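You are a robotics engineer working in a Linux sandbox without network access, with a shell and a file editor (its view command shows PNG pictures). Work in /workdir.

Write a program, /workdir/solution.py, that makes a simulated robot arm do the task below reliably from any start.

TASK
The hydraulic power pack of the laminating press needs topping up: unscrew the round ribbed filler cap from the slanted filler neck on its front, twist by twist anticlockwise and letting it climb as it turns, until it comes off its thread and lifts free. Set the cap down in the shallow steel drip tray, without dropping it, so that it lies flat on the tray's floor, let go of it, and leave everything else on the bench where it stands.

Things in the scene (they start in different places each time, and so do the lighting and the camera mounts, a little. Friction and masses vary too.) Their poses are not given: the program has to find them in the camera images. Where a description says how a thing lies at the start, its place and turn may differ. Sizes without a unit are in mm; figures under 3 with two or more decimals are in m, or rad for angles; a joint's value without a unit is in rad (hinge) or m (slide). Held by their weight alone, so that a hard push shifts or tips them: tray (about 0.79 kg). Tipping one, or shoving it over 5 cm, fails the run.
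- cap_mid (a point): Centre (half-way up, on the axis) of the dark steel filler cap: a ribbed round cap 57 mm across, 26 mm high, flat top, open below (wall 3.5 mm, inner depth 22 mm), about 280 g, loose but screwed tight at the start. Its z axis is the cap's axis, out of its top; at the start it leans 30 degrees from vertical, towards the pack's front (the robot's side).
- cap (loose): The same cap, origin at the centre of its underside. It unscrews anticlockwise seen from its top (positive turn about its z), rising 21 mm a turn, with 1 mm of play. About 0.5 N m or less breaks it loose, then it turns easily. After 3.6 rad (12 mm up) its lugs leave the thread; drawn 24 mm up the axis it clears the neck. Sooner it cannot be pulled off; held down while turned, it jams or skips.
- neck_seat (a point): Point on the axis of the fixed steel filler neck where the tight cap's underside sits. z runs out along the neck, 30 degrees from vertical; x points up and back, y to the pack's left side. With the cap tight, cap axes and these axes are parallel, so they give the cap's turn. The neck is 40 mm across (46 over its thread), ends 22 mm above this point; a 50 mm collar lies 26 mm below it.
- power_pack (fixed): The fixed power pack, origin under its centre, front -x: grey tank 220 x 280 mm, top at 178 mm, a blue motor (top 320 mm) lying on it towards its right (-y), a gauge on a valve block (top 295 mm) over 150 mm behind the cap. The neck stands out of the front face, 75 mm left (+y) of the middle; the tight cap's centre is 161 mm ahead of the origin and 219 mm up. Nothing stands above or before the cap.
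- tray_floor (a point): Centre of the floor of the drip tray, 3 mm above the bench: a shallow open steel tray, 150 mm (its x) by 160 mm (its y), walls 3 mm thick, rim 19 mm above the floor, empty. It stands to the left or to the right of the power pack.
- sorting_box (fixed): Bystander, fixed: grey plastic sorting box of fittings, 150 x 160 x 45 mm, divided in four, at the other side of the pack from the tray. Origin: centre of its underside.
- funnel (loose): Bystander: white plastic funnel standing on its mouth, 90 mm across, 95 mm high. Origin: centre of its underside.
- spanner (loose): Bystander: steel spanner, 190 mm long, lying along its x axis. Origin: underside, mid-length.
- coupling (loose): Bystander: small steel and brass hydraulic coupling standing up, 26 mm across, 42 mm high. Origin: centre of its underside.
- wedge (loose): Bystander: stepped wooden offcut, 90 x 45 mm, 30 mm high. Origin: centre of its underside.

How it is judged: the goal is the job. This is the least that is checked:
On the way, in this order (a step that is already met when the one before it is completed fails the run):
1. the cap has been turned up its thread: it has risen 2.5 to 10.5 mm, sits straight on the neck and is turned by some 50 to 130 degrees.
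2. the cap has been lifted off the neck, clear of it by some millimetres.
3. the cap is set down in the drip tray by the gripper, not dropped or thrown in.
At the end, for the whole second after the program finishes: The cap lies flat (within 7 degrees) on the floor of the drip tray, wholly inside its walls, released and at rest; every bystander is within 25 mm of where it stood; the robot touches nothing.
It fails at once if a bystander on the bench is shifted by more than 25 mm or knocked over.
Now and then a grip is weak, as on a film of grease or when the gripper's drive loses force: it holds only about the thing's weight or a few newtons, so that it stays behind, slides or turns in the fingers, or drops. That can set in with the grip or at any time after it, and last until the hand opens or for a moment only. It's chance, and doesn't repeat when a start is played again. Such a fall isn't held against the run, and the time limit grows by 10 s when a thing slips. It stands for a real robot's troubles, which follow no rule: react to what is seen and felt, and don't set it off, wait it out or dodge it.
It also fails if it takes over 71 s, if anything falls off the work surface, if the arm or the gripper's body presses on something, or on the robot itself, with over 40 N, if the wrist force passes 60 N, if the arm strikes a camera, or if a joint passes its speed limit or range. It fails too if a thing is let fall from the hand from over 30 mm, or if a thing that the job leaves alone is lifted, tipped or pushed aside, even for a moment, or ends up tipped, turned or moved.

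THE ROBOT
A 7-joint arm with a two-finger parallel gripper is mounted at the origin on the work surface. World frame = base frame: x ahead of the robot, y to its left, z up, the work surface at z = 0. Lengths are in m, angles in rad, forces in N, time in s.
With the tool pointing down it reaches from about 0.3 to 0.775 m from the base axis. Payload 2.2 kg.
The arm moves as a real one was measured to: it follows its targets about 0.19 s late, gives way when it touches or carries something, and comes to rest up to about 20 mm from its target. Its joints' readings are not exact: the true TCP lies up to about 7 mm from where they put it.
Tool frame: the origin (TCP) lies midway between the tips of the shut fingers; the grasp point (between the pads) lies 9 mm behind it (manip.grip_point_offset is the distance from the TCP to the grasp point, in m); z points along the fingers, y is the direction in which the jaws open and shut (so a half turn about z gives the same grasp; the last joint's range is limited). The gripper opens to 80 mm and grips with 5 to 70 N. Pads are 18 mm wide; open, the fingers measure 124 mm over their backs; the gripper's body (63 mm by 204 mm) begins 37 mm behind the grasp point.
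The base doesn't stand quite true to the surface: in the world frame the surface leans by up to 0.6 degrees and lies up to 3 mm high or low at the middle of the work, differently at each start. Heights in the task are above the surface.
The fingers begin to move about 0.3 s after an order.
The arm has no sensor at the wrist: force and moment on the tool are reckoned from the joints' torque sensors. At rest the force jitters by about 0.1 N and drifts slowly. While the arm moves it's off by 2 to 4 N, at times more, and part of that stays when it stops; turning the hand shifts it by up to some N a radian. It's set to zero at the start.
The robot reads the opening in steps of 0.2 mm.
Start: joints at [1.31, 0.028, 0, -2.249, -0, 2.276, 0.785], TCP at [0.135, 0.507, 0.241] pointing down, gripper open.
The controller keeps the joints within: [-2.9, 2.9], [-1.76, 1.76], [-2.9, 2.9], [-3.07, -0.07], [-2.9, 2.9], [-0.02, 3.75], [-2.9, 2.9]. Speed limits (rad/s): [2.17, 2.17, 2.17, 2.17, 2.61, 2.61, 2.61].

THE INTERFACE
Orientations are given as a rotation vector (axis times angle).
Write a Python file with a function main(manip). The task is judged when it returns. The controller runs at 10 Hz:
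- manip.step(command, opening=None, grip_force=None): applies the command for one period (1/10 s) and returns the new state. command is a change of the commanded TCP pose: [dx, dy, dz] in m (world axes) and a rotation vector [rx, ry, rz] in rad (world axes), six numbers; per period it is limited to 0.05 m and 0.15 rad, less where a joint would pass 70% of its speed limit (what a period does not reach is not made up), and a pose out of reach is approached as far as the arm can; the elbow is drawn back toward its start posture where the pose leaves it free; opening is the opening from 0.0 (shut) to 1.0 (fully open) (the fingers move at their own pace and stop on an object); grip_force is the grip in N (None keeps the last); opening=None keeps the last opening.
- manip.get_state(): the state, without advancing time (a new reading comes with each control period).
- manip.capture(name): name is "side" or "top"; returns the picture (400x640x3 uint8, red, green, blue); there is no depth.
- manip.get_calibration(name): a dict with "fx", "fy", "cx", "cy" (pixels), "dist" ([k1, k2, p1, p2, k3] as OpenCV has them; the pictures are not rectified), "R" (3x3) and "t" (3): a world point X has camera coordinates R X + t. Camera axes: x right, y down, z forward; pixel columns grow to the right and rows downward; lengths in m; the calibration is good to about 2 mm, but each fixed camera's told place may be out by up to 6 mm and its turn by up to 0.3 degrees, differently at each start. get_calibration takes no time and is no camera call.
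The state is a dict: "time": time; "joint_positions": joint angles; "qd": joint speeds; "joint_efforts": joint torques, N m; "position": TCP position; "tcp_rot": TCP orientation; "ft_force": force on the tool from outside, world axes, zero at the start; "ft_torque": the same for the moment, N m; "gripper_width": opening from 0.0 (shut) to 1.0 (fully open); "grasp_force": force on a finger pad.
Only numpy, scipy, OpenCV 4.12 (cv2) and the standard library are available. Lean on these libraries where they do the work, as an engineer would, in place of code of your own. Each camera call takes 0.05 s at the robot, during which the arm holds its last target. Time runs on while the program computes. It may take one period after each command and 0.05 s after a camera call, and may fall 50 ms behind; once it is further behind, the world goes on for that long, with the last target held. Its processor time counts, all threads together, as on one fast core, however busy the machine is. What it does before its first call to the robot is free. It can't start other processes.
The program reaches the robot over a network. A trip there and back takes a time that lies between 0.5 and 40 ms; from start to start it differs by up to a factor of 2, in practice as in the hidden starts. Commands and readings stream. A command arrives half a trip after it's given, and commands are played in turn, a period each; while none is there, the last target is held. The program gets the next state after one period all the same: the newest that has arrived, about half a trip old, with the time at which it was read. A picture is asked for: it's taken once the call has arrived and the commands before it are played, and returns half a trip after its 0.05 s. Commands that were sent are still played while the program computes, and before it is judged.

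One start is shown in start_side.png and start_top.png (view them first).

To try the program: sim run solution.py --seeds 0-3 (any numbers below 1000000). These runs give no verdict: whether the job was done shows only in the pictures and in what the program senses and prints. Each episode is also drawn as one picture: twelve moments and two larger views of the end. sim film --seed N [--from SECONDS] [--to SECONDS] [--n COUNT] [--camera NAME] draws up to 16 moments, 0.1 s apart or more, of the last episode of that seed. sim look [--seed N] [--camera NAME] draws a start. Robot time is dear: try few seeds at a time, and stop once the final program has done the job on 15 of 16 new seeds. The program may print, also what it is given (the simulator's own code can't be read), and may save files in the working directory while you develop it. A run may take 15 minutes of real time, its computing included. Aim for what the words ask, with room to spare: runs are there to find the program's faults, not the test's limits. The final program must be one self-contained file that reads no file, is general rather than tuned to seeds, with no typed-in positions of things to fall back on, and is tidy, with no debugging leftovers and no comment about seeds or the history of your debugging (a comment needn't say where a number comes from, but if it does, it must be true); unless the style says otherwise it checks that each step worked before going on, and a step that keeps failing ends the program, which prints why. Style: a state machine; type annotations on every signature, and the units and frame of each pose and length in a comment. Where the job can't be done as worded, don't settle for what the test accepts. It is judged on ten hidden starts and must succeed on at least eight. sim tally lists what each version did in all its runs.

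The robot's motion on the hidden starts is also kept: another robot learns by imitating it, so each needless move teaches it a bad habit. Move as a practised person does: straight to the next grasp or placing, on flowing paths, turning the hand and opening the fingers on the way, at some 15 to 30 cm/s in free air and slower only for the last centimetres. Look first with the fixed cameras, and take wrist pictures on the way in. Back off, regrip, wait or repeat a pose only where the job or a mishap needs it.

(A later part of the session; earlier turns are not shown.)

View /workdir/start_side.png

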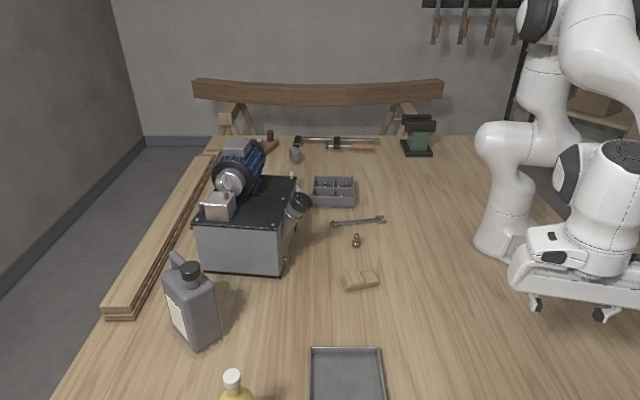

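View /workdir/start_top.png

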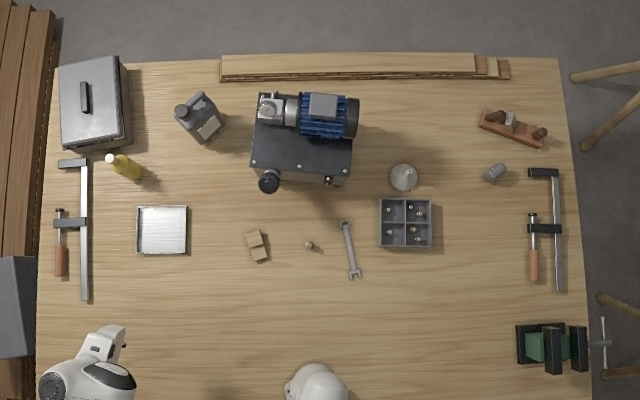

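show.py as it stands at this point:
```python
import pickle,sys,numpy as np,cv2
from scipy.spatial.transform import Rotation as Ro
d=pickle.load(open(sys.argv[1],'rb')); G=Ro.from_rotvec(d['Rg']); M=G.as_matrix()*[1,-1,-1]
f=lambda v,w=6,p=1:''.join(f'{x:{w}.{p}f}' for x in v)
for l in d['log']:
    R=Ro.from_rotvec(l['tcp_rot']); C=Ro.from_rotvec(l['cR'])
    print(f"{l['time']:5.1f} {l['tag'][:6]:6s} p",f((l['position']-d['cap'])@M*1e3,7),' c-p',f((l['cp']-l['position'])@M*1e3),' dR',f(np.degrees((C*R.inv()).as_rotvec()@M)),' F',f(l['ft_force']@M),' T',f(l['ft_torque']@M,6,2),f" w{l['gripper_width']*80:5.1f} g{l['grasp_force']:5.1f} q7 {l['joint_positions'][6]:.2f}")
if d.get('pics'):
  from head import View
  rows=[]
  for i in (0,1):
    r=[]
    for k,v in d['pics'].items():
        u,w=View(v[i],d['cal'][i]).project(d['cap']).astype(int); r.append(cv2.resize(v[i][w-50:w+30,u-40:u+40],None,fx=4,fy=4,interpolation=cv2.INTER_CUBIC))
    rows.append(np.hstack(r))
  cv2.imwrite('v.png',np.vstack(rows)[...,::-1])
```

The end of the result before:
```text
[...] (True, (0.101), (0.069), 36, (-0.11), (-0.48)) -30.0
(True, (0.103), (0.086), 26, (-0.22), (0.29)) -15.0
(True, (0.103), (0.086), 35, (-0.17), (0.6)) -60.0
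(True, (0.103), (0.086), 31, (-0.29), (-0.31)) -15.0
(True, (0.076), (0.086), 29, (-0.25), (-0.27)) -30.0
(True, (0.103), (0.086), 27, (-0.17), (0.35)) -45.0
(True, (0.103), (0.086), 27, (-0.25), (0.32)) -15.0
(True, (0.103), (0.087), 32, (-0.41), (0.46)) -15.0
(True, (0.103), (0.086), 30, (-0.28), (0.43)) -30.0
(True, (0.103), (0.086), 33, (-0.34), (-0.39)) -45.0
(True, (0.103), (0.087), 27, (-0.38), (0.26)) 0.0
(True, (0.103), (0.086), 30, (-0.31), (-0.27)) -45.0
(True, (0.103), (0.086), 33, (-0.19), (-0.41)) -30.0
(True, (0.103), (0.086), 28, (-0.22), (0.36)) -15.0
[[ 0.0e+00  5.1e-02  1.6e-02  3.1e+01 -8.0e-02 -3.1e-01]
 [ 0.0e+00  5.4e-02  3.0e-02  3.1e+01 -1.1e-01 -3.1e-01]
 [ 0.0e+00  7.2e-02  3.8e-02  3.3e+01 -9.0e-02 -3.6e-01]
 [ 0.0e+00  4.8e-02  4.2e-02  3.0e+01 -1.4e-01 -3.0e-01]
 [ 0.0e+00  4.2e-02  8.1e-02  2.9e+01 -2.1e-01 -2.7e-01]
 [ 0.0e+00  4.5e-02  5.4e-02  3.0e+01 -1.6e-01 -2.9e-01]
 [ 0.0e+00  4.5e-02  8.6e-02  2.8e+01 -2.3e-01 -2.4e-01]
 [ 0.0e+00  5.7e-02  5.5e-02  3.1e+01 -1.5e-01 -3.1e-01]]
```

```bash
cd /workdir; cat dev.py harness.py > t.py; sim run t.py --seeds 0-2
```

```text
seed 0: ran (18.88 s, 0.12 s of it while the program computed)
  peaks (forces smoothed over 0.04 s; joint_speed as a share of its limit): {'wrist_N': 9.47, 'joint_speed': 0.55}
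  printed:
      0.0 s  LOOK
    cap [0.7, 0.43] lid 0.5 0.012 [-2.  -0.1  0. ]
    tray 0.83
      0.0 s  APPROACH
      4.3 s  GRIP
      4.7 s  TWIST
       seat [-0.6 -4.1 -3. ] q7 0.08
      6.5 s  WIND_BACK
      9.2 s  GRIP
      9.4 s  TWIST
       seat [ 0.  -3.5 -3. ] q7 -0.13
     11.4 s  LIFT
     12.1 s  CARRY
       down [ 1.5 -2.2 13.8] q7 -1.55 tilt 0.4
     16.1 s  RELEASE
    key 19315 [0.519 0.044 0.219] -0.29 [ 0.41  -0.505  0.003]
seed 1: ran (18.15 s, 0.17 s of it while the program computed)
  peaks (forces smoothed over 0.04 s; joint_speed as a share of its limit): {'wrist_N': 17.81, 'joint_speed': 0.59}
  printed:
      0.0 s  LOOK
    cap [0.52, 0.52] lid 0.52 0.028 [ 3.3 -3.9  0. ]
    tray 0.82
      0.0 s  APPROACH
      4.6 s  GRIP
      4.9 s  TWIST
       seat [ 5.6  6.2 -3. ] q7 -1.29
      6.8 s  WIND_BACK
      9.4 s  GRIP
      9.7 s  TWIST
       seat [ 8.1  7.1 -3. ] q7 -1.69
     11.7 s  LIFT
     12.3 s  CARRY
       down [ 2.2  1.4 19. ] q7 -0.1 tilt 0.7
     15.4 s  RELEASE
    key 3299 [ 0.472 -0.03   0.219] 0.27 [0.39  0.235 0.003]
seed 2: ran (18.3 s, 0.15 s of it while the program computed)
  peaks (forces smoothed over 0.04 s; joint_speed as a share of its limit): {'wrist_N': 7.52, 'joint_speed': 0.53}
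  printed:
      0.0 s  LOOK
    cap [0.73, 0.38] lid 0.49 0.028 [6.4 4.5 0. ]
    tray 0.85
      0.0 s  APPROACH
      4.6 s  GRIP
      4.9 s  TWIST
       seat [-4.8 -2.5 -3. ] q7 -0.21
      6.8 s  WIND_BACK
      9.4 s  GRIP
      9.7 s  TWIST
       seat [-4.5 -1.5 -3. ] q7 -0.45
     11.7 s  LIFT
     12.2 s  CARRY
       down [ 2.4 -1.5 10.3] q7 -1.46 tilt 0.7
     15.6 s  RELEASE
    key 32743 [ 0.551 -0.019  0.219] -0.26 [ 0.375 -0.335  0.003]
seed 0 drawn, picture: /workdir/pics/film_20_0.png
seed 1 drawn, picture: /workdir/pics/film_20_1.png
seed 2 drawn, picture: /workdir/pics/film_20_2.png
3 run
```

View /workdir/pics/film_20_1.png

```bash
cd /workdir; python3 show.py logs/3299.pkl | tail -n +22
```

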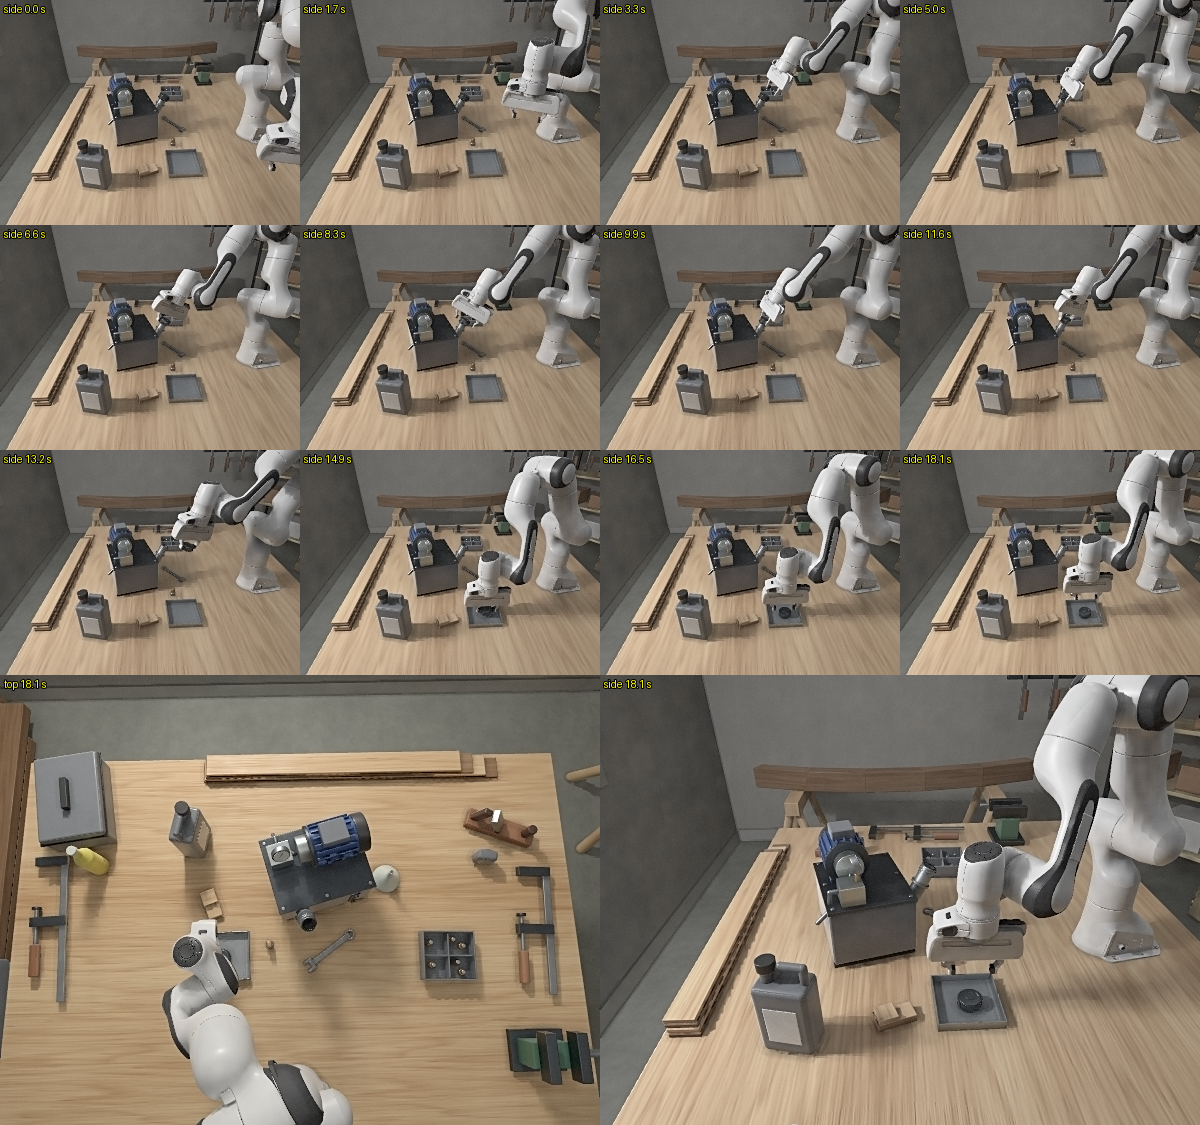

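```text
  2.5 approa p   -33.7  131.6  112.6  c-p    8.1 -49.2  -8.5  dR   -2.2  -5.1  -8.1  F   -4.8   1.3   0.3  T  -0.07  0.62  0.26  w 80.0 g  0.0 q7 0.43
  2.6 approa p   -28.1  106.4  110.4  c-p    8.9 -49.6 -13.3  dR   -2.7  -5.0  -8.8  F   -4.9   1.5   0.1  T  -0.07  0.71  0.23  w 80.0 g  0.0 q7 0.43
  2.7 approa p   -22.3   81.2  107.3  c-p    9.3 -49.1 -20.0  dR   -3.1  -4.6  -9.7  F   -5.3   1.3   1.4  T  -0.05  0.72  0.22  w 80.0 g  0.0 q7 0.43
  2.8 approa p   -16.7   55.6  102.2  c-p    8.4 -42.3 -27.5  dR   -3.0  -3.8  -9.7  F   -5.9   2.1   0.9  T  -0.02  0.82  0.25  w 80.0 g  0.0 q7 0.44
  2.9 approa p   -12.7   32.8   94.0  c-p    7.0 -29.6 -33.2  dR   -2.4  -2.3  -7.8  F   -7.4   1.2   2.2  T  -0.12  0.77  0.14  w 80.0 g  0.0 q7 0.44
  3.0 approa p   -11.3   16.0   82.4  c-p    6.4 -15.3 -33.2  dR   -1.7  -0.7  -4.8  F   -7.7   0.3   2.0  T  -0.14  0.80  0.01  w 80.0 g  0.0 q7 0.44
  3.1 approa p   -12.6    5.9   68.8  c-p    8.1  -5.0 -27.3  dR   -1.0   0.0  -2.2  F   -7.9   1.5   1.9  T  -0.11  0.84  0.07  w 80.0 g  0.0 q7 0.44
  3.2 approa p   -13.2    3.1   55.7  c-p    9.6  -2.1 -21.9  dR   -0.7  -0.0  -0.9  F   -6.8   1.5   1.0  T  -0.04  0.83 -0.01  w 80.0 g  0.0 q7 0.44
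  3.3 approa p   -11.9    3.9   45.0  c-p   10.0  -3.0 -18.8  dR   -0.6  -0.3  -0.3  F   -7.5   1.5   1.4  T  -0.02  0.84 -0.02  w 80.0 g  0.0 q7 0.44
  3.4 approa p    -9.7    5.2   36.3  c-p    9.7  -4.9 -10.9  dR   -0.7  -0.4   0.2  F   -7.5   2.3   2.4  T   0.00  0.76 -0.01  w 80.0 g  0.0 q7 0.44
  3.5 approa p    -7.6    5.4   29.7  c-p    9.4  -6.0  -4.9  dR   -0.7  -0.7   0.3  F   -7.0   2.9   0.4  T   0.06  0.88  0.03  w 80.0 g  0.0 q7 0.43
  3.6 approa p    -5.5    4.2   26.3  c-p    9.0  -5.9  -1.8  dR   -0.5  -1.0   0.4  F   -6.2   3.2  -0.1  T   0.10  0.88  0.09  w 80.0 g  0.0 q7 0.43
  3.7 approa p    -3.7    1.7   25.1  c-p    8.5  -4.5  -0.7  dR   -0.4  -1.2   0.5  F   -7.0   2.9  -0.4  T   0.08  0.93  0.05  w 80.0 g  0.0 q7 0.42
  3.8 approa p    -2.1   -0.6   24.9  c-p    7.8  -2.5  -0.6  dR   -0.3  -1.2   0.6  F   -7.2   3.9  -0.9  T   0.12  1.01  0.14  w 80.0 g  0.0 q7 0.41
  3.9 approa p    -0.9   -2.3   25.2  c-p    7.1  -0.7  -7.7  dR   -0.2  -1.2   0.6  F   -7.5   3.9   0.1  T   0.10  0.94  0.14  w 80.0 g  0.0 q7 0.39
  4.0 approa p     0.4   -2.5   24.6  c-p    6.0   0.1 -14.0  dR   -0.3  -0.9   0.7  F   -7.5   3.8   0.5  T   0.08  0.96  0.12  w 80.0 g  0.0 q7 0.37
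  4.1 approa p     1.3   -1.1   21.0  c-p    5.0  -0.7 -17.6  dR   -0.6  -0.5   0.8  F   -8.0   4.1  -0.3  T   0.11  1.01  0.14  w 80.0 g  0.0 q7 0.35
  4.2 approa p     1.2    0.6   14.7  c-p    4.8  -2.2 -18.6  dR   -0.9  -0.2   0.8  F   -7.8   2.6   0.3  T   0.08  0.94  0.03  w 80.0 g  0.0 q7 0.32
  4.3 approa p     0.8    1.9    7.1  c-p    5.1  -3.6 -14.7  dR   -1.2  -0.1   0.8  F   -7.9   3.3   0.8  T   0.07  0.93  0.07  w 80.0 g  0.0 q7 0.28
  4.4 approa p     0.3    2.6   -0.1  c-p    5.4  -4.6  -7.8  dR   -1.2  -0.2   0.7  F   -9.0   3.3   0.3  T   0.05  0.97  0.05  w 80.0 g  0.0 q7 0.26
  4.5 approa p     0.4    2.8   -4.9  c-p    5.2  -5.3  -3.0  dR   -1.1  -0.4   0.6  F   -8.6   1.9   0.4  T   0.04  0.97 -0.07  w 80.0 g  0.0 q7 0.24
  4.6 approa p     0.7    1.7   -7.1  c-p    4.9  -4.9  -0.6  dR   -0.8  -0.7   0.5  F   -8.6   2.4   0.4  T   0.09  0.93 -0.05  w 80.0 g  0.0 q7 0.24
  4.7 grip   p     0.8   -0.1   -7.9  c-p    4.6  -3.5   0.6  dR   -0.6  -0.9   0.4  F   -9.1   2.2   1.0  T   0.04  0.91 -0.03  w 75.3 g  0.0 q7 0.23
  4.8 grip   p     1.1   -1.1   -7.9  c-p    4.3  -2.5   0.6  dR   -0.5  -0.8   0.4  F   -8.3   2.7   1.0  T   0.04  0.91  0.00  w 66.0 g  0.0 q7 0.23
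  4.9 grip   p     1.2   -5.4   -7.7  c-p    4.2   1.8   0.4  dR   -0.1  -0.8   0.6  F   -4.6   5.0   0.9  T   1.31 -0.11 -0.03  w 56.4 g 32.4 q7 0.21
  5.0 twist  p     1.2   -5.4   -7.7  c-p    5.0  -3.3   8.5  dR   -0.1  -0.8   1.5  F   -8.7  -0.6   2.3  T  -0.28  0.90 -0.07  w 56.2 g 60.0 q7 0.21
  5.1 twist  p     1.3   -5.5   -7.4  c-p    5.0  -3.2   9.6  dR    0.1  -0.8   3.7  F   -4.0  -0.4 -18.0  T  -0.04 -0.04 -0.25  w 56.2 g 60.0 q7 0.21
  5.2 twist  p     1.2   -5.7   -7.5  c-p    5.2  -3.1   6.9  dR    0.5  -1.0   6.7  F   -4.2   0.4 -12.8  T   0.28  0.09 -0.23  w 56.2 g 60.0 q7 0.20
  5.3 twist  p     1.0   -6.1   -7.4  c-p    5.3  -2.8   5.4  dR    0.7  -1.0   9.9  F   -6.6   1.9  -2.2  T   0.44  0.63 -0.10  w 56.2 g 60.0 q7 0.16
  5.4 twist  p     1.0   -6.9   -7.2  c-p    5.4  -2.0   5.8  dR    0.7  -0.9  12.8  F   -5.7   2.3   1.4  T   0.41  0.66 -0.05  w 56.2 g 60.0 q7 0.09
  5.5 twist  p     1.1   -8.2   -6.8  c-p    5.8  -1.1   6.9  dR    0.8  -0.8  14.7  F   -6.4   1.8   0.1  T   0.36  0.82 -0.08  w 56.2 g 60.0 q7 0.01
  5.6 twist  p     1.4   -8.9   -6.5  c-p    6.5  -1.1   7.8  dR    0.9  -0.8  15.6  F   -6.9   3.3  -1.3  T   0.41  0.86  0.12  w 56.2 g 60.0 q7 -0.08
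  5.7 twist  p     1.7   -9.5   -6.1  c-p    6.9  -1.4   8.3  dR    1.1  -0.8  15.8  F   -5.1   1.7  -1.9  T   0.27  0.61  0.12  w 56.2 g 60.0 q7 -0.18
  5.8 twist  p     2.2  -10.0   -5.5  c-p    6.8  -1.5   8.5  dR    1.2  -0.7  15.9  F   -2.6   0.2  -5.7  T   0.19  0.39  0.03  w 56.2 g 60.0 q7 -0.28
  5.9 twist  p     2.8  -10.5   -5.0  c-p    6.7  -1.7   8.1  dR    1.2  -0.6  16.0  F   -2.9   2.0  -5.3  T   0.28  0.40  0.21  w 56.2 g 60.0 q7 -0.38
  6.0 twist  p     3.4  -10.8   -4.6  c-p    6.4  -1.6   7.8  dR    1.3  -0.5  16.0  F   -3.3   1.8  -3.9  T   0.38  0.34  0.24  w 56.2 g 60.0 q7 -0.49
  6.1 twist  p     4.0  -11.0   -4.3  c-p    6.3  -1.7   7.8  dR    1.2  -0.5  16.0  F   -1.0   2.5  -5.3  T   0.37  0.49  0.17  w 56.2 g 60.0 q7 -0.60
  6.2 twist  p     3.9  -10.9   -4.1  c-p    6.8  -2.1   7.7  dR    1.1  -0.6  16.0  F   -2.3   3.8  -3.9  T   0.53  0.68  0.27  w 56.2 g 60.0 q7 -0.71
  6.3 twist  p     3.4  -10.8   -3.7  c-p    7.5  -2.3   7.7  dR    1.0  -0.7  16.0  F   -2.7   4.6  -2.7  T   0.55  0.88  0.29  w 56.2 g 60.0 q7 -0.82
  6.4 twist  p     3.9  -11.2   -3.0  c-p    7.0  -1.9   7.7  dR    0.9  -0.7  15.6  F    0.1   3.8  -4.9  T   0.49  0.44  0.20  w 56.2 g 60.0 q7 -0.93
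  6.5 twist  p     4.6  -11.4   -2.6  c-p    6.3  -1.9   7.2  dR    1.0  -0.7  13.7  F    2.6   2.6  -6.5  T   0.30  0.40 -0.06  w 56.2 g 60.0 q7 -1.04
  6.6 twist  p     5.3  -11.6   -2.1  c-p    5.9  -1.8   6.4  dR    1.0  -0.7  11.2  F    4.2   3.9  -7.4  T   0.26  0.34 -0.16  w 56.2 g 60.0 q7 -1.13
  6.7 twist  p     5.9  -11.6   -1.8  c-p    5.5  -1.8   5.5  dR    0.9  -0.7   8.2  F    3.5   4.6  -4.2  T   0.42  0.40 -0.17  w 56.2 g 60.0 q7 -1.22
  6.8 twist  p     6.3  -11.6   -1.6  c-p    5.3  -1.8   5.2  dR    0.9  -0.7   5.3  F    3.9   4.9  -4.4  T   0.34  0.44 -0.24  w 56.2 g 60.0 q7 -1.29
  6.9 wind_b p     6.6  -11.6   -1.5  c-p    5.1  -1.8   5.1  dR    0.8  -0.7   2.7  F    4.1   5.9  -4.4  T   0.41  0.40 -0.25  w 56.2 g 60.0 q7 -1.33
  7.0 wind_b p     6.7  -11.6   -1.4  c-p    4.9  -1.8   5.0  dR    0.8  -0.8   1.3  F    5.7   6.5  -4.0  T   0.52  0.28 -0.38  w 56.2 g 60.0 q7 -1.36
  7.1 wind_b p     6.9  -11.6   -1.4  c-p    4.8  -1.9   5.0  dR    0.8  -0.7   0.8  F    3.9   5.7  -3.3  T   0.45  0.59 -0.33  w 56.2 g 60.0 q7 -1.37
  7.2 wind_b p     7.4  -11.9   -1.2  c-p    4.3  -1.5   4.8  dR    0.7  -0.7   0.6  F    3.2   4.3   0.7  T   0.16  0.67 -0.29  w 60.9 g  0.0 q7 -1.39
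  7.3 wind_b p     8.1  -12.6   -0.7  c-p    2.9   2.8  -0.2  dR    0.6  -0.6  -0.5  F    3.0   4.3   0.9  T   0.16  0.67 -0.26  w 70.1 g  0.0 q7 -1.41
  7.4 wind_b p     8.6  -12.5   -0.6  c-p    2.2   2.8  -0.4  dR    0.4  -0.5  -2.4  F    3.2   4.0   1.2  T   0.18  0.69 -0.24  w 78.4 g  0.0 q7 -1.43
  7.5 wind_b p     9.4  -11.6   -0.6  c-p    1.0   2.4  -0.5  dR    0.2  -0.4  -5.1  F    2.3   4.7   1.8  T   0.24  0.70 -0.17  w 79.8 g  0.0 q7 -1.43
  7.6 wind_b p    10.6  -10.1   -0.5  c-p   -0.9   1.7  -0.5  dR   -0.0  -0.2  -8.7  F    2.3   4.5   1.5  T   0.24  0.72 -0.12  w 80.0 g  0.0 q7 -1.43
  7.7 wind_b p    11.5   -9.5   -0.0  c-p   -3.0   1.9  -0.7  dR   -0.1  -0.1 -12.4  F    2.8   3.3   1.3  T   0.19  0.70 -0.16  w 80.0 g  0.0 q7 -1.41
  7.8 wind_b p    11.9   -9.1    0.5  c-p   -4.8   2.3  -1.1  dR   -0.1  -0.0 -14.7  F    3.2   2.6   2.3  T   0.19  0.67 -0.18  w 80.0 g  0.0 q7 -1.36
  7.9 wind_b p    11.3   -8.3    0.8  c-p   -5.8   2.2  -1.4  dR   -0.1  -0.0 -15.7  F    1.9   1.7   1.4  T   0.11  0.70 -0.11  w 80.0 g  0.0 q7 -1.28
  8.0 wind_b p    10.0   -7.2    0.8  c-p   -5.9   1.6  -1.4  dR   -0.2  -0.1 -16.1  F    2.5   0.4   1.8  T   0.10  0.66 -0.17  w 80.0 g  0.0 q7 -1.20
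  8.1 wind_b p     8.4   -6.3    0.5  c-p   -5.4   0.9  -1.2  dR   -0.2  -0.1 -16.2  F    1.2   0.9   2.4  T   0.15  0.66 -0.05  w 80.0 g  0.0 q7 -1.11
  8.2 wind_b p     6.9   -5.7    0.3  c-p   -4.6   0.3  -1.0  dR   -0.2  -0.2 -16.3  F    0.9   1.5   1.5  T   0.14  0.67  0.02  w 80.0 g  0.0 q7 -1.02
  8.3 wind_b p     5.7   -5.5    0.1  c-p   -3.7  -0.1  -0.8  dR   -0.2  -0.2 -16.3  F   -1.1   0.3   2.5  T   0.12  0.68  0.08  w 80.0 g  0.0 q7 -0.93
  8.4 wind_b p     4.7   -5.4    0.1  c-p   -2.7  -0.4  -0.7  dR   -0.2  -0.2 -16.4  F   -1.8   0.5   2.0  T   0.11  0.71  0.15  w 80.0 g  0.0 q7 -0.84
  8.5 wind_b p     3.7   -5.3    0.2  c-p   -1.4  -0.7  -0.6  dR   -0.1  -0.1 -16.4  F   -2.6   0.4   2.2  T   0.10  0.69  0.14  w 80.0 g  0.0 q7 -0.75
  8.6 wind_b p     2.7   -5.2    0.3  c-p    0.1  -1.0  -0.7  dR   -0.0  -0.1 -16.4  F   -3.8   1.3   1.9  T   0.10  0.72  0.19  w 80.0 g  0.0 q7 -0.65
  8.7 wind_b p     1.7   -5.1    0.5  c-p    1.8  -1.4  -0.8  dR    0.1  -0.0 -15.9  F   -5.0   0.3   2.1  T   0.06  0.74  0.09  w 80.0 g  0.0 q7 -0.55
  8.8 wind_b p     0.9   -5.1    0.8  c-p    3.6  -1.7  -1.1  dR    0.2  -0.0 -14.1  F   -5.2   1.7   1.6  T   0.09  0.79  0.15  w 80.0 g  0.0 q7 -0.45
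  8.9 wind_b p     0.7   -5.2    1.1  c-p    5.0  -1.9  -1.4  dR    0.4   0.1 -11.5  F   -6.1   1.4   2.9  T   0.06  0.70  0.07  w 80.0 g  0.0 q7 -0.35
  9.0 wind_b p     1.3   -5.8    1.3  c-p    5.7  -1.6  -1.8  dR    0.5   0.2  -8.6  F   -6.9   2.0   1.6  T   0.07  0.85  0.07  w 80.0 g  0.0 q7 -0.27
  9.1 wind_b p     2.3   -6.4    1.3  c-p    5.7  -1.2  -2.0  dR    0.6   0.2  -5.7  F   -6.9   0.8   1.2  T   0.03  0.86 -0.08  w 80.0 g  0.0 q7 -0.21
  9.2 wind_b p     3.5   -7.0    1.2  c-p    5.5  -0.6  -2.0  dR    0.7   0.3  -3.3  F   -6.4   0.9   2.1  T   0.02  0.75 -0.10  w 80.0 g  0.0 q7 -0.18
  9.3 wind_b p     4.5   -7.6    0.9  c-p    5.0   0.1  -1.9  dR    0.8   0.3  -2.2  F   -6.7   2.0   1.7  T   0.03  0.80 -0.02  w 80.0 g  0.0 q7 -0.16
  9.4 wind_b p     5.3   -7.9    0.7  c-p    4.5   0.7  -1.8  dR    0.9   0.4  -1.9  F   -7.2   2.0   1.8  T   0.04  0.81  0.00  w 80.0 g  0.0 q7 -0.16
  9.5 grip   p     5.8   -7.8    0.4  c-p    4.1   1.0  -1.5  dR    1.1   0.5  -2.1  F   -6.9   1.6   1.7  T   0.04  0.81 -0.04  w 75.3 g  0.0 q7 -0.15
  9.6 grip   p     6.0   -7.5    0.1  c-p    3.9   0.7  -1.2  dR    0.9   0.3  -1.8  F   -6.6   2.0   1.9  T   0.04  0.80 -0.01  w 66.0 g  0.0 q7 -0.15
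  9.7 grip   p     6.2   -7.8    0.1  c-p    3.7   1.0  -1.3  dR    0.8   0.3  -1.5  F   -6.5   2.6   2.4  T   0.17  0.81  0.01  w 57.2 g 59.9 q7 -0.15
  9.8 twist  p     6.2   -7.8    0.1  c-p    4.1  -0.3   8.3  dR    0.7   0.2  -0.3  F   -6.9   2.0   2.2  T  -0.05  0.78  0.02  w 57.2 g 59.9 q7 -0.15
  9.9 twist  p     6.3   -7.7    0.5  c-p    3.9  -0.5   8.9  dR    0.7   0.1   2.0  F   -7.2   3.2   2.5  T   0.27  0.81 -0.01  w 57.0 g 60.0 q7 -0.14
 10.0 twist  p     7.0   -7.5    1.6  c-p    3.5  -0.6   9.0  dR    0.7  -0.2   5.2  F   -7.3   3.2   0.4  T   0.40  0.79 -0.07  w 57.0 g 60.0 q7 -0.13
 10.1 twist  p     7.1   -7.4    1.9  c-p    3.7  -0.7   9.6  dR    0.7  -0.5   9.3  F   -8.0   2.2  -0.6  T   0.24  1.01 -0.08  w 57.0 g 60.0 q7 -0.14
 10.2 twist  p     7.7   -7.1    1.9  c-p    3.3  -0.9  10.4  dR    0.9  -0.6  12.9  F   -6.6   1.8  -0.3  T   0.30  1.14 -0.06  w 57.0 g 60.0 q7 -0.18
 10.3 twist  p     8.0   -7.0    2.1  c-p    3.3  -0.8  11.0  dR    0.9  -0.8  15.0  F   -7.8   3.0  -0.6  T   0.60  1.38 -0.06  w 57.0 g 60.0 q7 -0.26
 10.4 twist  p     7.5   -7.3    2.5  c-p    4.0  -0.3  11.3  dR    0.9  -1.1  15.9  F   -6.7   2.8  -0.7  T   0.68  1.17 -0.05  w 57.0 g 60.0 q7 -0.36
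 10.5 twist  p     7.6   -7.2    3.1  c-p    3.8  -0.5  11.6  dR    0.8  -1.2  16.3  F   -4.2   4.1  -1.2  T   0.69  1.12  0.11  w 57.0 g 60.0 q7 -0.47
 10.6 twist  p     7.7   -7.1    3.7  c-p    3.9  -0.6  11.7  dR    0.8  -1.3  16.4  F   -4.3   3.8  -3.1  T   0.66  1.21  0.12  w 57.0 g 60.0 q7 -0.57
 10.7 twist  p     7.8   -6.9    4.3  c-p    4.0  -0.7  11.3  dR    0.8  -1.3  16.4  F   -4.7   3.4  -2.5  T   0.67  1.22  0.10  w 57.0 g 60.0 q7 -0.68
 10.8 twist  p     7.9   -6.7    5.1  c-p    4.0  -0.8  11.0  dR    0.8  -1.3  16.5  F   -3.0   2.6  -1.7  T   0.70  1.10 -0.07  w 57.0 g 60.0 q7 -0.79
 10.9 twist  p     8.0   -6.5    5.7  c-p    4.0  -0.9  10.9  dR    0.8  -1.4  16.5  F   -1.4   3.4  -2.4  T   0.69  1.10 -0.05  w 57.0 g 60.0 q7 -0.90
 11.0 twist  p     8.0   -6.3    6.3  c-p    4.1  -1.0  10.7  dR    0.8  -1.4  16.5  F   -1.5   3.8  -3.7  T   0.67  1.05 -0.00  w 57.0 g 60.0 q7 -1.01
 11.1 twist  p     8.0   -6.1    6.7  c-p    4.1  -1.0  10.5  dR    0.8  -1.4  16.5  F   -1.4   5.2  -3.6  T   0.66  1.11  0.02  w 57.0 g 60.0 q7 -1.12
 11.2 twist  p     8.0   -5.9    7.1  c-p    4.2  -1.1  10.3  dR    0.8  -1.5  16.5  F   -0.9   4.4  -2.1  T   0.75  1.04 -0.06  w 57.0 g 60.0 q7 -1.23
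 11.3 twist  p     7.9   -5.7    7.6  c-p    4.2  -1.2  10.3  dR    0.8  -1.5  16.1  F   -1.2   4.1  -2.7  T   0.67  1.10 -0.09  w 57.0 g 60.0 q7 -1.34
 11.4 twist  p     7.9   -5.5    8.1  c-p    4.2  -1.2  10.0  dR    0.8  -1.5  14.3  F    0.7   5.4  -2.0  T   0.78  1.04 -0.21  w 57.0 g 60.0 q7 -1.45
 11.5 twist  p     7.7   -5.3    8.7  c-p    4.3  -1.3   9.7  dR    0.8  -1.6  11.6  F    1.2   5.3  -2.0  T   0.75  1.03 -0.26  w 57.0 g 60.0 q7 -1.55
 11.6 twist  p     7.6   -5.2    9.2  c-p    4.3  -1.3   9.4  dR    0.7  -1.6   8.5  F    0.9   6.8  -2.5  T   0.68  1.04 -0.26  w 57.0 g 60.0 q7 -1.63
 11.7 twist  p     7.5   -5.1    9.7  c-p    4.3  -1.3   8.9  dR    0.7  -1.6   5.5  F    0.0   6.2  -2.5  T   0.64  1.05 -0.22  w 57.0 g 60.0 q7 -1.69
 11.8 lift   p     7.5   -5.0   10.0  c-p    4.4  -1.4  15.6  dR    0.6  -1.6   3.0  F   -0.7   5.7  -2.8  T   0.41  1.14 -0.18  w 57.0 g 60.0 q7 -1.74
 11.9 lift   p     7.4   -5.0   10.5  c-p    4.5  -1.4  22.1  dR    0.6  -1.7   1.7  F    0.0   4.8  -3.1  T   0.28  1.05 -0.20  w 57.0 g 60.0 q7 -1.76
 12.0 lift   p     7.5   -5.2   13.3  c-p    4.3  -1.2  26.3  dR    0.5  -1.9   1.2  F    0.2   4.0  -3.4  T   0.18  1.00 -0.21  w 57.0 g 60.0 q7 -1.76
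 12.1 lift   p     8.4   -6.5   18.8  c-p    3.4   0.1  27.8  dR    0.6  -2.0   0.9  F    0.8   3.7  -2.5  T   0.15  0.99 -0.23  w 57.0 g 60.0 q7 -1.76
 12.2 lift   p     9.7   -8.5   26.0  c-p    2.1   2.1  27.6  dR    0.6  -1.9   0.8  F    1.1   4.2  -2.4  T   0.06  0.94 -0.26  w 57.0 g 60.0 q7 -1.76
 12.3 lift   p    10.6   -9.9   33.7  c-p    1.3   3.5  26.9  dR    0.5  -1.8   0.7  F    1.7   4.5  -0.5  T   0.22  0.98 -0.30  w 57.0 g 60.0 q7 -1.76
 12.4 carry  p    11.0  -10.3   41.2  c-p    0.3   5.9  28.9  dR    0.3  -1.5   0.4  F    1.0   3.9  -1.0  T   0.16  0.98 -0.25  w 57.0 g 60.0 q7 -1.76
 12.5 carry  p    11.0   -9.6   48.8  c-p   -2.9  15.8  35.3  dR   -0.2  -1.0  -0.9  F    1.6   4.9   0.0  T   0.24  0.97 -0.32  w 57.0 g 60.0 q7 -1.76
 12.6 carry  p    10.0   -6.2   57.5  c-p   -6.8  31.9  37.6  dR   -1.0   0.1  -3.4  F    1.6   4.7  -0.0  T   0.17  0.96 -0.32  w 57.0 g 60.0 q7 -1.74
 12.7 carry  p     8.3    4.4   68.3  c-p  -10.8  47.7  32.0  dR   -2.1   1.5  -5.9  F    1.4   4.3   0.1  T   0.06  0.94 -0.29  w 57.0 g 60.0 q7 -1.68
 12.8 carry  p     6.0   25.0   79.2  c-p  -13.7  54.2  19.8  dR   -3.0   2.7  -7.3  F    0.2   3.6  -1.2  T  -0.04  0.89 -0.16  w 57.0 g 60.0 q7 -1.57
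 12.9 carry  p     2.5   53.4   87.3  c-p  -14.9  51.9   5.4  dR   -3.5   3.6  -8.1  F    2.9   4.2  -2.8  T  -0.08  0.73 -0.32  w 57.0 g 60.0 q7 -1.43
 13.0 carry  p    -3.0   83.7   90.2  c-p  -13.8  46.4  -7.6  dR   -3.3   4.0  -8.5  F    1.8   2.0  -0.4  T   0.16  0.71 -0.25  w 57.0 g 60.0 q7 -1.28
 13.1 carry  p   -10.0  111.8   87.5  c-p  -11.0  41.6 -18.0  dR   -2.9   4.3  -8.6  F    0.9   5.2  -1.6  T   0.23  0.67 -0.21  w 57.0 g 60.0 q7 -1.13
 13.2 carry  p   -17.7  136.0   80.9  c-p   -7.5  39.0 -27.1  dR   -2.5   4.6  -8.4  F    0.7   4.4  -0.0  T   0.33  0.56 -0.17  w 57.0 g 60.0 q7 -1.00
 13.3 carry  p   -26.4  156.6   70.2  c-p   -3.1  38.4 -34.4  dR   -2.0   4.8  -8.0  F    2.0   4.6  -1.9  T   0.22  0.48 -0.30  w 57.0 g 60.0 q7 -0.89
 13.4 carry  p   -34.7  174.7   56.7  c-p    0.6  38.6 -40.9  dR   -1.5   4.6  -7.5  F    1.4   1.6  -1.6  T   0.17  0.39 -0.29  w 57.0 g 60.0 q7 -0.78
 13.5 carry  p   -41.1  191.5   41.5  c-p    1.9  38.2 -47.2  dR   -1.1   4.0  -6.9  F    2.2   3.9  -1.3  T   0.27  0.24 -0.31  w 57.0 g 60.0 q7 -0.68
 13.6 carry  p   -45.9  207.6   24.6  c-p    0.8  36.3 -53.2  dR   -0.7   3.1  -6.2  F    1.0   1.8  -3.0  T   0.05  0.26 -0.23  w 57.0 g 60.0 q7 -0.59
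 13.7 carry  p   -49.5  223.7    4.9  c-p   -2.6  32.3 -57.7  dR   -0.7   2.6  -5.1  F    0.6   2.8  -4.0  T   0.06  0.16 -0.18  w 57.0 g 60.0 q7 -0.51
 13.8 carry  p   -53.8  237.7  -17.2  c-p   -6.5  27.7 -60.5  dR   -0.7   2.1  -4.2  F    1.5   1.5  -5.3  T  -0.11  0.11 -0.21  w 57.0 g 60.0 q7 -0.43
 13.9 carry  p   -59.6  249.1  -41.1  c-p  -10.4  23.0 -61.3  dR   -0.4   1.6  -3.3  F   -0.3   3.5  -4.2  T   0.04  0.11  0.01  w 57.0 g 60.0 q7 -0.35
 14.0 carry  p   -67.0  258.9  -66.1  c-p  -12.0  16.8 -56.7  dR   -0.3   1.0  -2.4  F    1.2   2.0  -3.6  T   0.03 -0.03 -0.17  w 57.0 g 60.0 q7 -0.27
 14.1 carry  p   -76.0  266.6  -90.9  c-p  -10.3  10.5 -47.0  dR   -0.3   0.4  -1.6  F    0.5   2.8  -3.6  T   0.07 -0.03 -0.12  w 57.0 g 60.0 q7 -0.21
 14.2 carry  p   -85.5  271.0 -113.6  c-p   -5.6   6.6 -34.0  dR   -0.4  -0.3  -0.9  F    2.0   2.5  -4.5  T   0.00 -0.12 -0.19  w 57.0 g 60.0 q7 -0.16
 14.3 carry  p   -94.1  272.8 -132.4  c-p    0.8   5.1 -20.1  dR   -0.6  -0.9  -0.5  F   -0.9   1.8  -4.6  T   0.01 -0.02 -0.00  w 57.0 g 60.0 q7 -0.14
 14.4 carry  p  -100.3  273.4 -145.7  c-p    5.8   4.8 -10.1  dR   -0.7  -1.4  -0.3  F   -1.6   1.8  -4.0  T   0.03 -0.03  0.03  w 57.0 g 60.0 q7 -0.13
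 14.5 carry  p  -103.3  273.9 -153.6  c-p    8.1   4.8  -5.3  dR   -0.8  -1.7  -0.2  F   -1.7   2.4  -4.7  T  -0.04  0.00  0.05  w 57.0 g 60.0 q7 -0.12
 14.6 carry  p  -103.7  274.6 -157.7  c-p    8.0   4.9  -4.1  dR   -0.9  -1.8  -0.2  F   -0.3   2.4  -4.8  T  -0.06 -0.03 -0.01  w 57.0 g 60.0 q7 -0.12
 14.7 carry  p  -102.9  275.3 -159.7  c-p    6.7   4.9  -4.9  dR   -0.8  -1.8  -0.3  F    0.1   2.4  -4.1  T  -0.02 -0.03 -0.02  w 57.0 g 60.0 q7 -0.12
 14.8 carry  p  -102.3  276.2 -161.3  c-p    4.8   4.5  -6.5  dR   -0.8  -1.7  -0.3  F    0.1   2.2  -3.8  T  -0.03 -0.04 -0.05  w 57.0 g 60.0 q7 -0.11
 14.9 carry  p  -102.4  277.0 -163.1  c-p    3.2   4.0  -8.1  dR   -0.7  -1.5  -0.3  F    0.0   3.1  -3.8  T   0.01 -0.03 -0.03  w 57.0 g 60.0 q7 -0.11
 15.0 carry  p  -103.5  277.7 -165.5  c-p    2.2   3.5  -9.4  dR   -0.6  -1.4  -0.4  F    0.1   1.9  -3.4  T  -0.00 -0.04 -0.07  w 57.0 g 60.0 q7 -0.10
 15.1 carry  p  -105.2  278.0 -168.6  c-p    1.7   3.1 -10.2  dR   -0.5  -1.3  -0.4  F   -0.3   1.1  -2.6  T   0.03 -0.04 -0.06  w 57.0 g 60.0 q7 -0.10
 15.2 carry  p  -107.4  278.1 -172.1  c-p    2.1   3.1  -9.6  dR   -0.5  -1.3  -0.4  F   -0.2   1.2  -3.4  T  -0.00 -0.02 -0.05  w 57.0 g 60.0 q7 -0.10
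 15.3 carry  p  -108.0  278.3 -175.3  c-p    1.0   2.9  -9.4  dR   -0.6  -1.0  -0.4  F    1.2   2.2  -0.7  T  -0.05 -0.07  0.02  w 57.0 g 60.0 q7 -0.10
 15.4 carry  p  -106.8  278.3 -176.2  c-p   -1.9   2.9 -11.5  dR   -0.5  -0.8  -0.5  F    2.6   1.5   4.1  T  -0.14  0.34  0.03  w 57.0 g 60.0 q7 -0.10
 15.5 releas p  -106.3  278.3 -176.5  c-p    7.1   3.6   0.4  dR   -0.5  -0.7  -0.6  F    3.3   0.8   5.9  T  -0.15  0.64 -0.03  w 57.0 g 60.0 q7 -0.10
 15.6 releas p  -105.5  278.7 -176.6  c-p    6.3   3.3   0.5  dR   -0.5  -0.6  -0.7  F   -0.5   1.0  -2.9  T  -0.09  0.11 -0.00  w 57.0 g 60.0 q7 -0.10
 15.7 releas p  -104.7  278.8 -176.7  c-p    5.5   3.1   0.6  dR   -0.5  -0.5  -0.6  F   -1.0   1.0  -3.9  T  -0.06  0.04  0.01  w 57.0 g 60.0 q7 -0.10
 15.8 releas p  -104.1  278.8 -176.7  c-p    4.9   3.1   0.6  dR   -0.4  -0.5  -0.4  F    0.0   1.3  -1.9  T  -0.06  0.10  0.04  w 61.7 g  0.0 q7 -0.10
 15.9 releas p  -102.7  279.4 -176.9  c-p    3.5   2.5   0.7  dR   -0.4  -0.4  -0.3  F   -0.3   1.7  -1.6  T  -0.03  0.10  0.09  w 71.0 g  0.0 q7 -0.10
 16.0 releas p  -101.9  280.0 -176.9  c-p    4.3   1.9   3.5  dR   -0.4  -0.3  -0.1  F   -0.5   1.4  -1.0  T  -0.01  0.10  0.09  w 75.3 g  0.0 q7 -0.10
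 16.1 releas p  -101.6  280.6 -176.9  c-p    7.0   0.9  11.1  dR   -0.2   0.0   0.1  F   -0.4   1.1  -0.5  T   0.00  0.09  0.08  w 75.9 g  0.0 q7 -0.10
 16.2 releas p  -100.6  281.2 -176.5  c-p   11.8  -0.2  23.1  dR   -0.1   0.4   0.5  F   -1.3   1.4  -0.6  T   0.02  0.13  0.07  w 75.9 g  0.0 q7 -0.10
 16.3 releas p   -97.3  280.8 -173.8  c-p   17.3  -0.5  38.1  dR   -0.0   0.7   0.8  F   -0.6   2.0  -1.4  T   0.02  0.08  0.07  w 75.9 g  0.0 q7 -0.11
 16.4 releas p   -91.3  280.7 -166.2  c-p   20.4  -0.8  48.5  dR    0.1   0.6   0.9  F   -0.9   0.4  -1.5  T  -0.04  0.09  0.05  w 75.9 g  0.0 q7 -0.13
 16.5 releas p   -81.4  282.1 -152.8  c-p   17.1  -2.5  48.5  dR    0.2   0.3   0.8  F    0.2   1.5  -1.8  T  -0.04  0.05 -0.00  w 75.9 g  0.0 q7 -0.15
 16.6 releas p   -68.9  283.4 -136.0  c-p    8.5  -4.1  40.0  dR    0.2   0.2   0.7  F    2.0   2.5  -0.4  T   0.09 -0.07 -0.06  w 75.9 g  0.0 q7 -0.17
 16.7 releas p   -58.4  283.6 -119.5  c-p   -1.1  -4.7  27.2  dR    0.2   0.4   0.6  F    1.5   1.8   1.0  T   0.10 -0.05 -0.02  w 75.9 g  0.0 q7 -0.19
```

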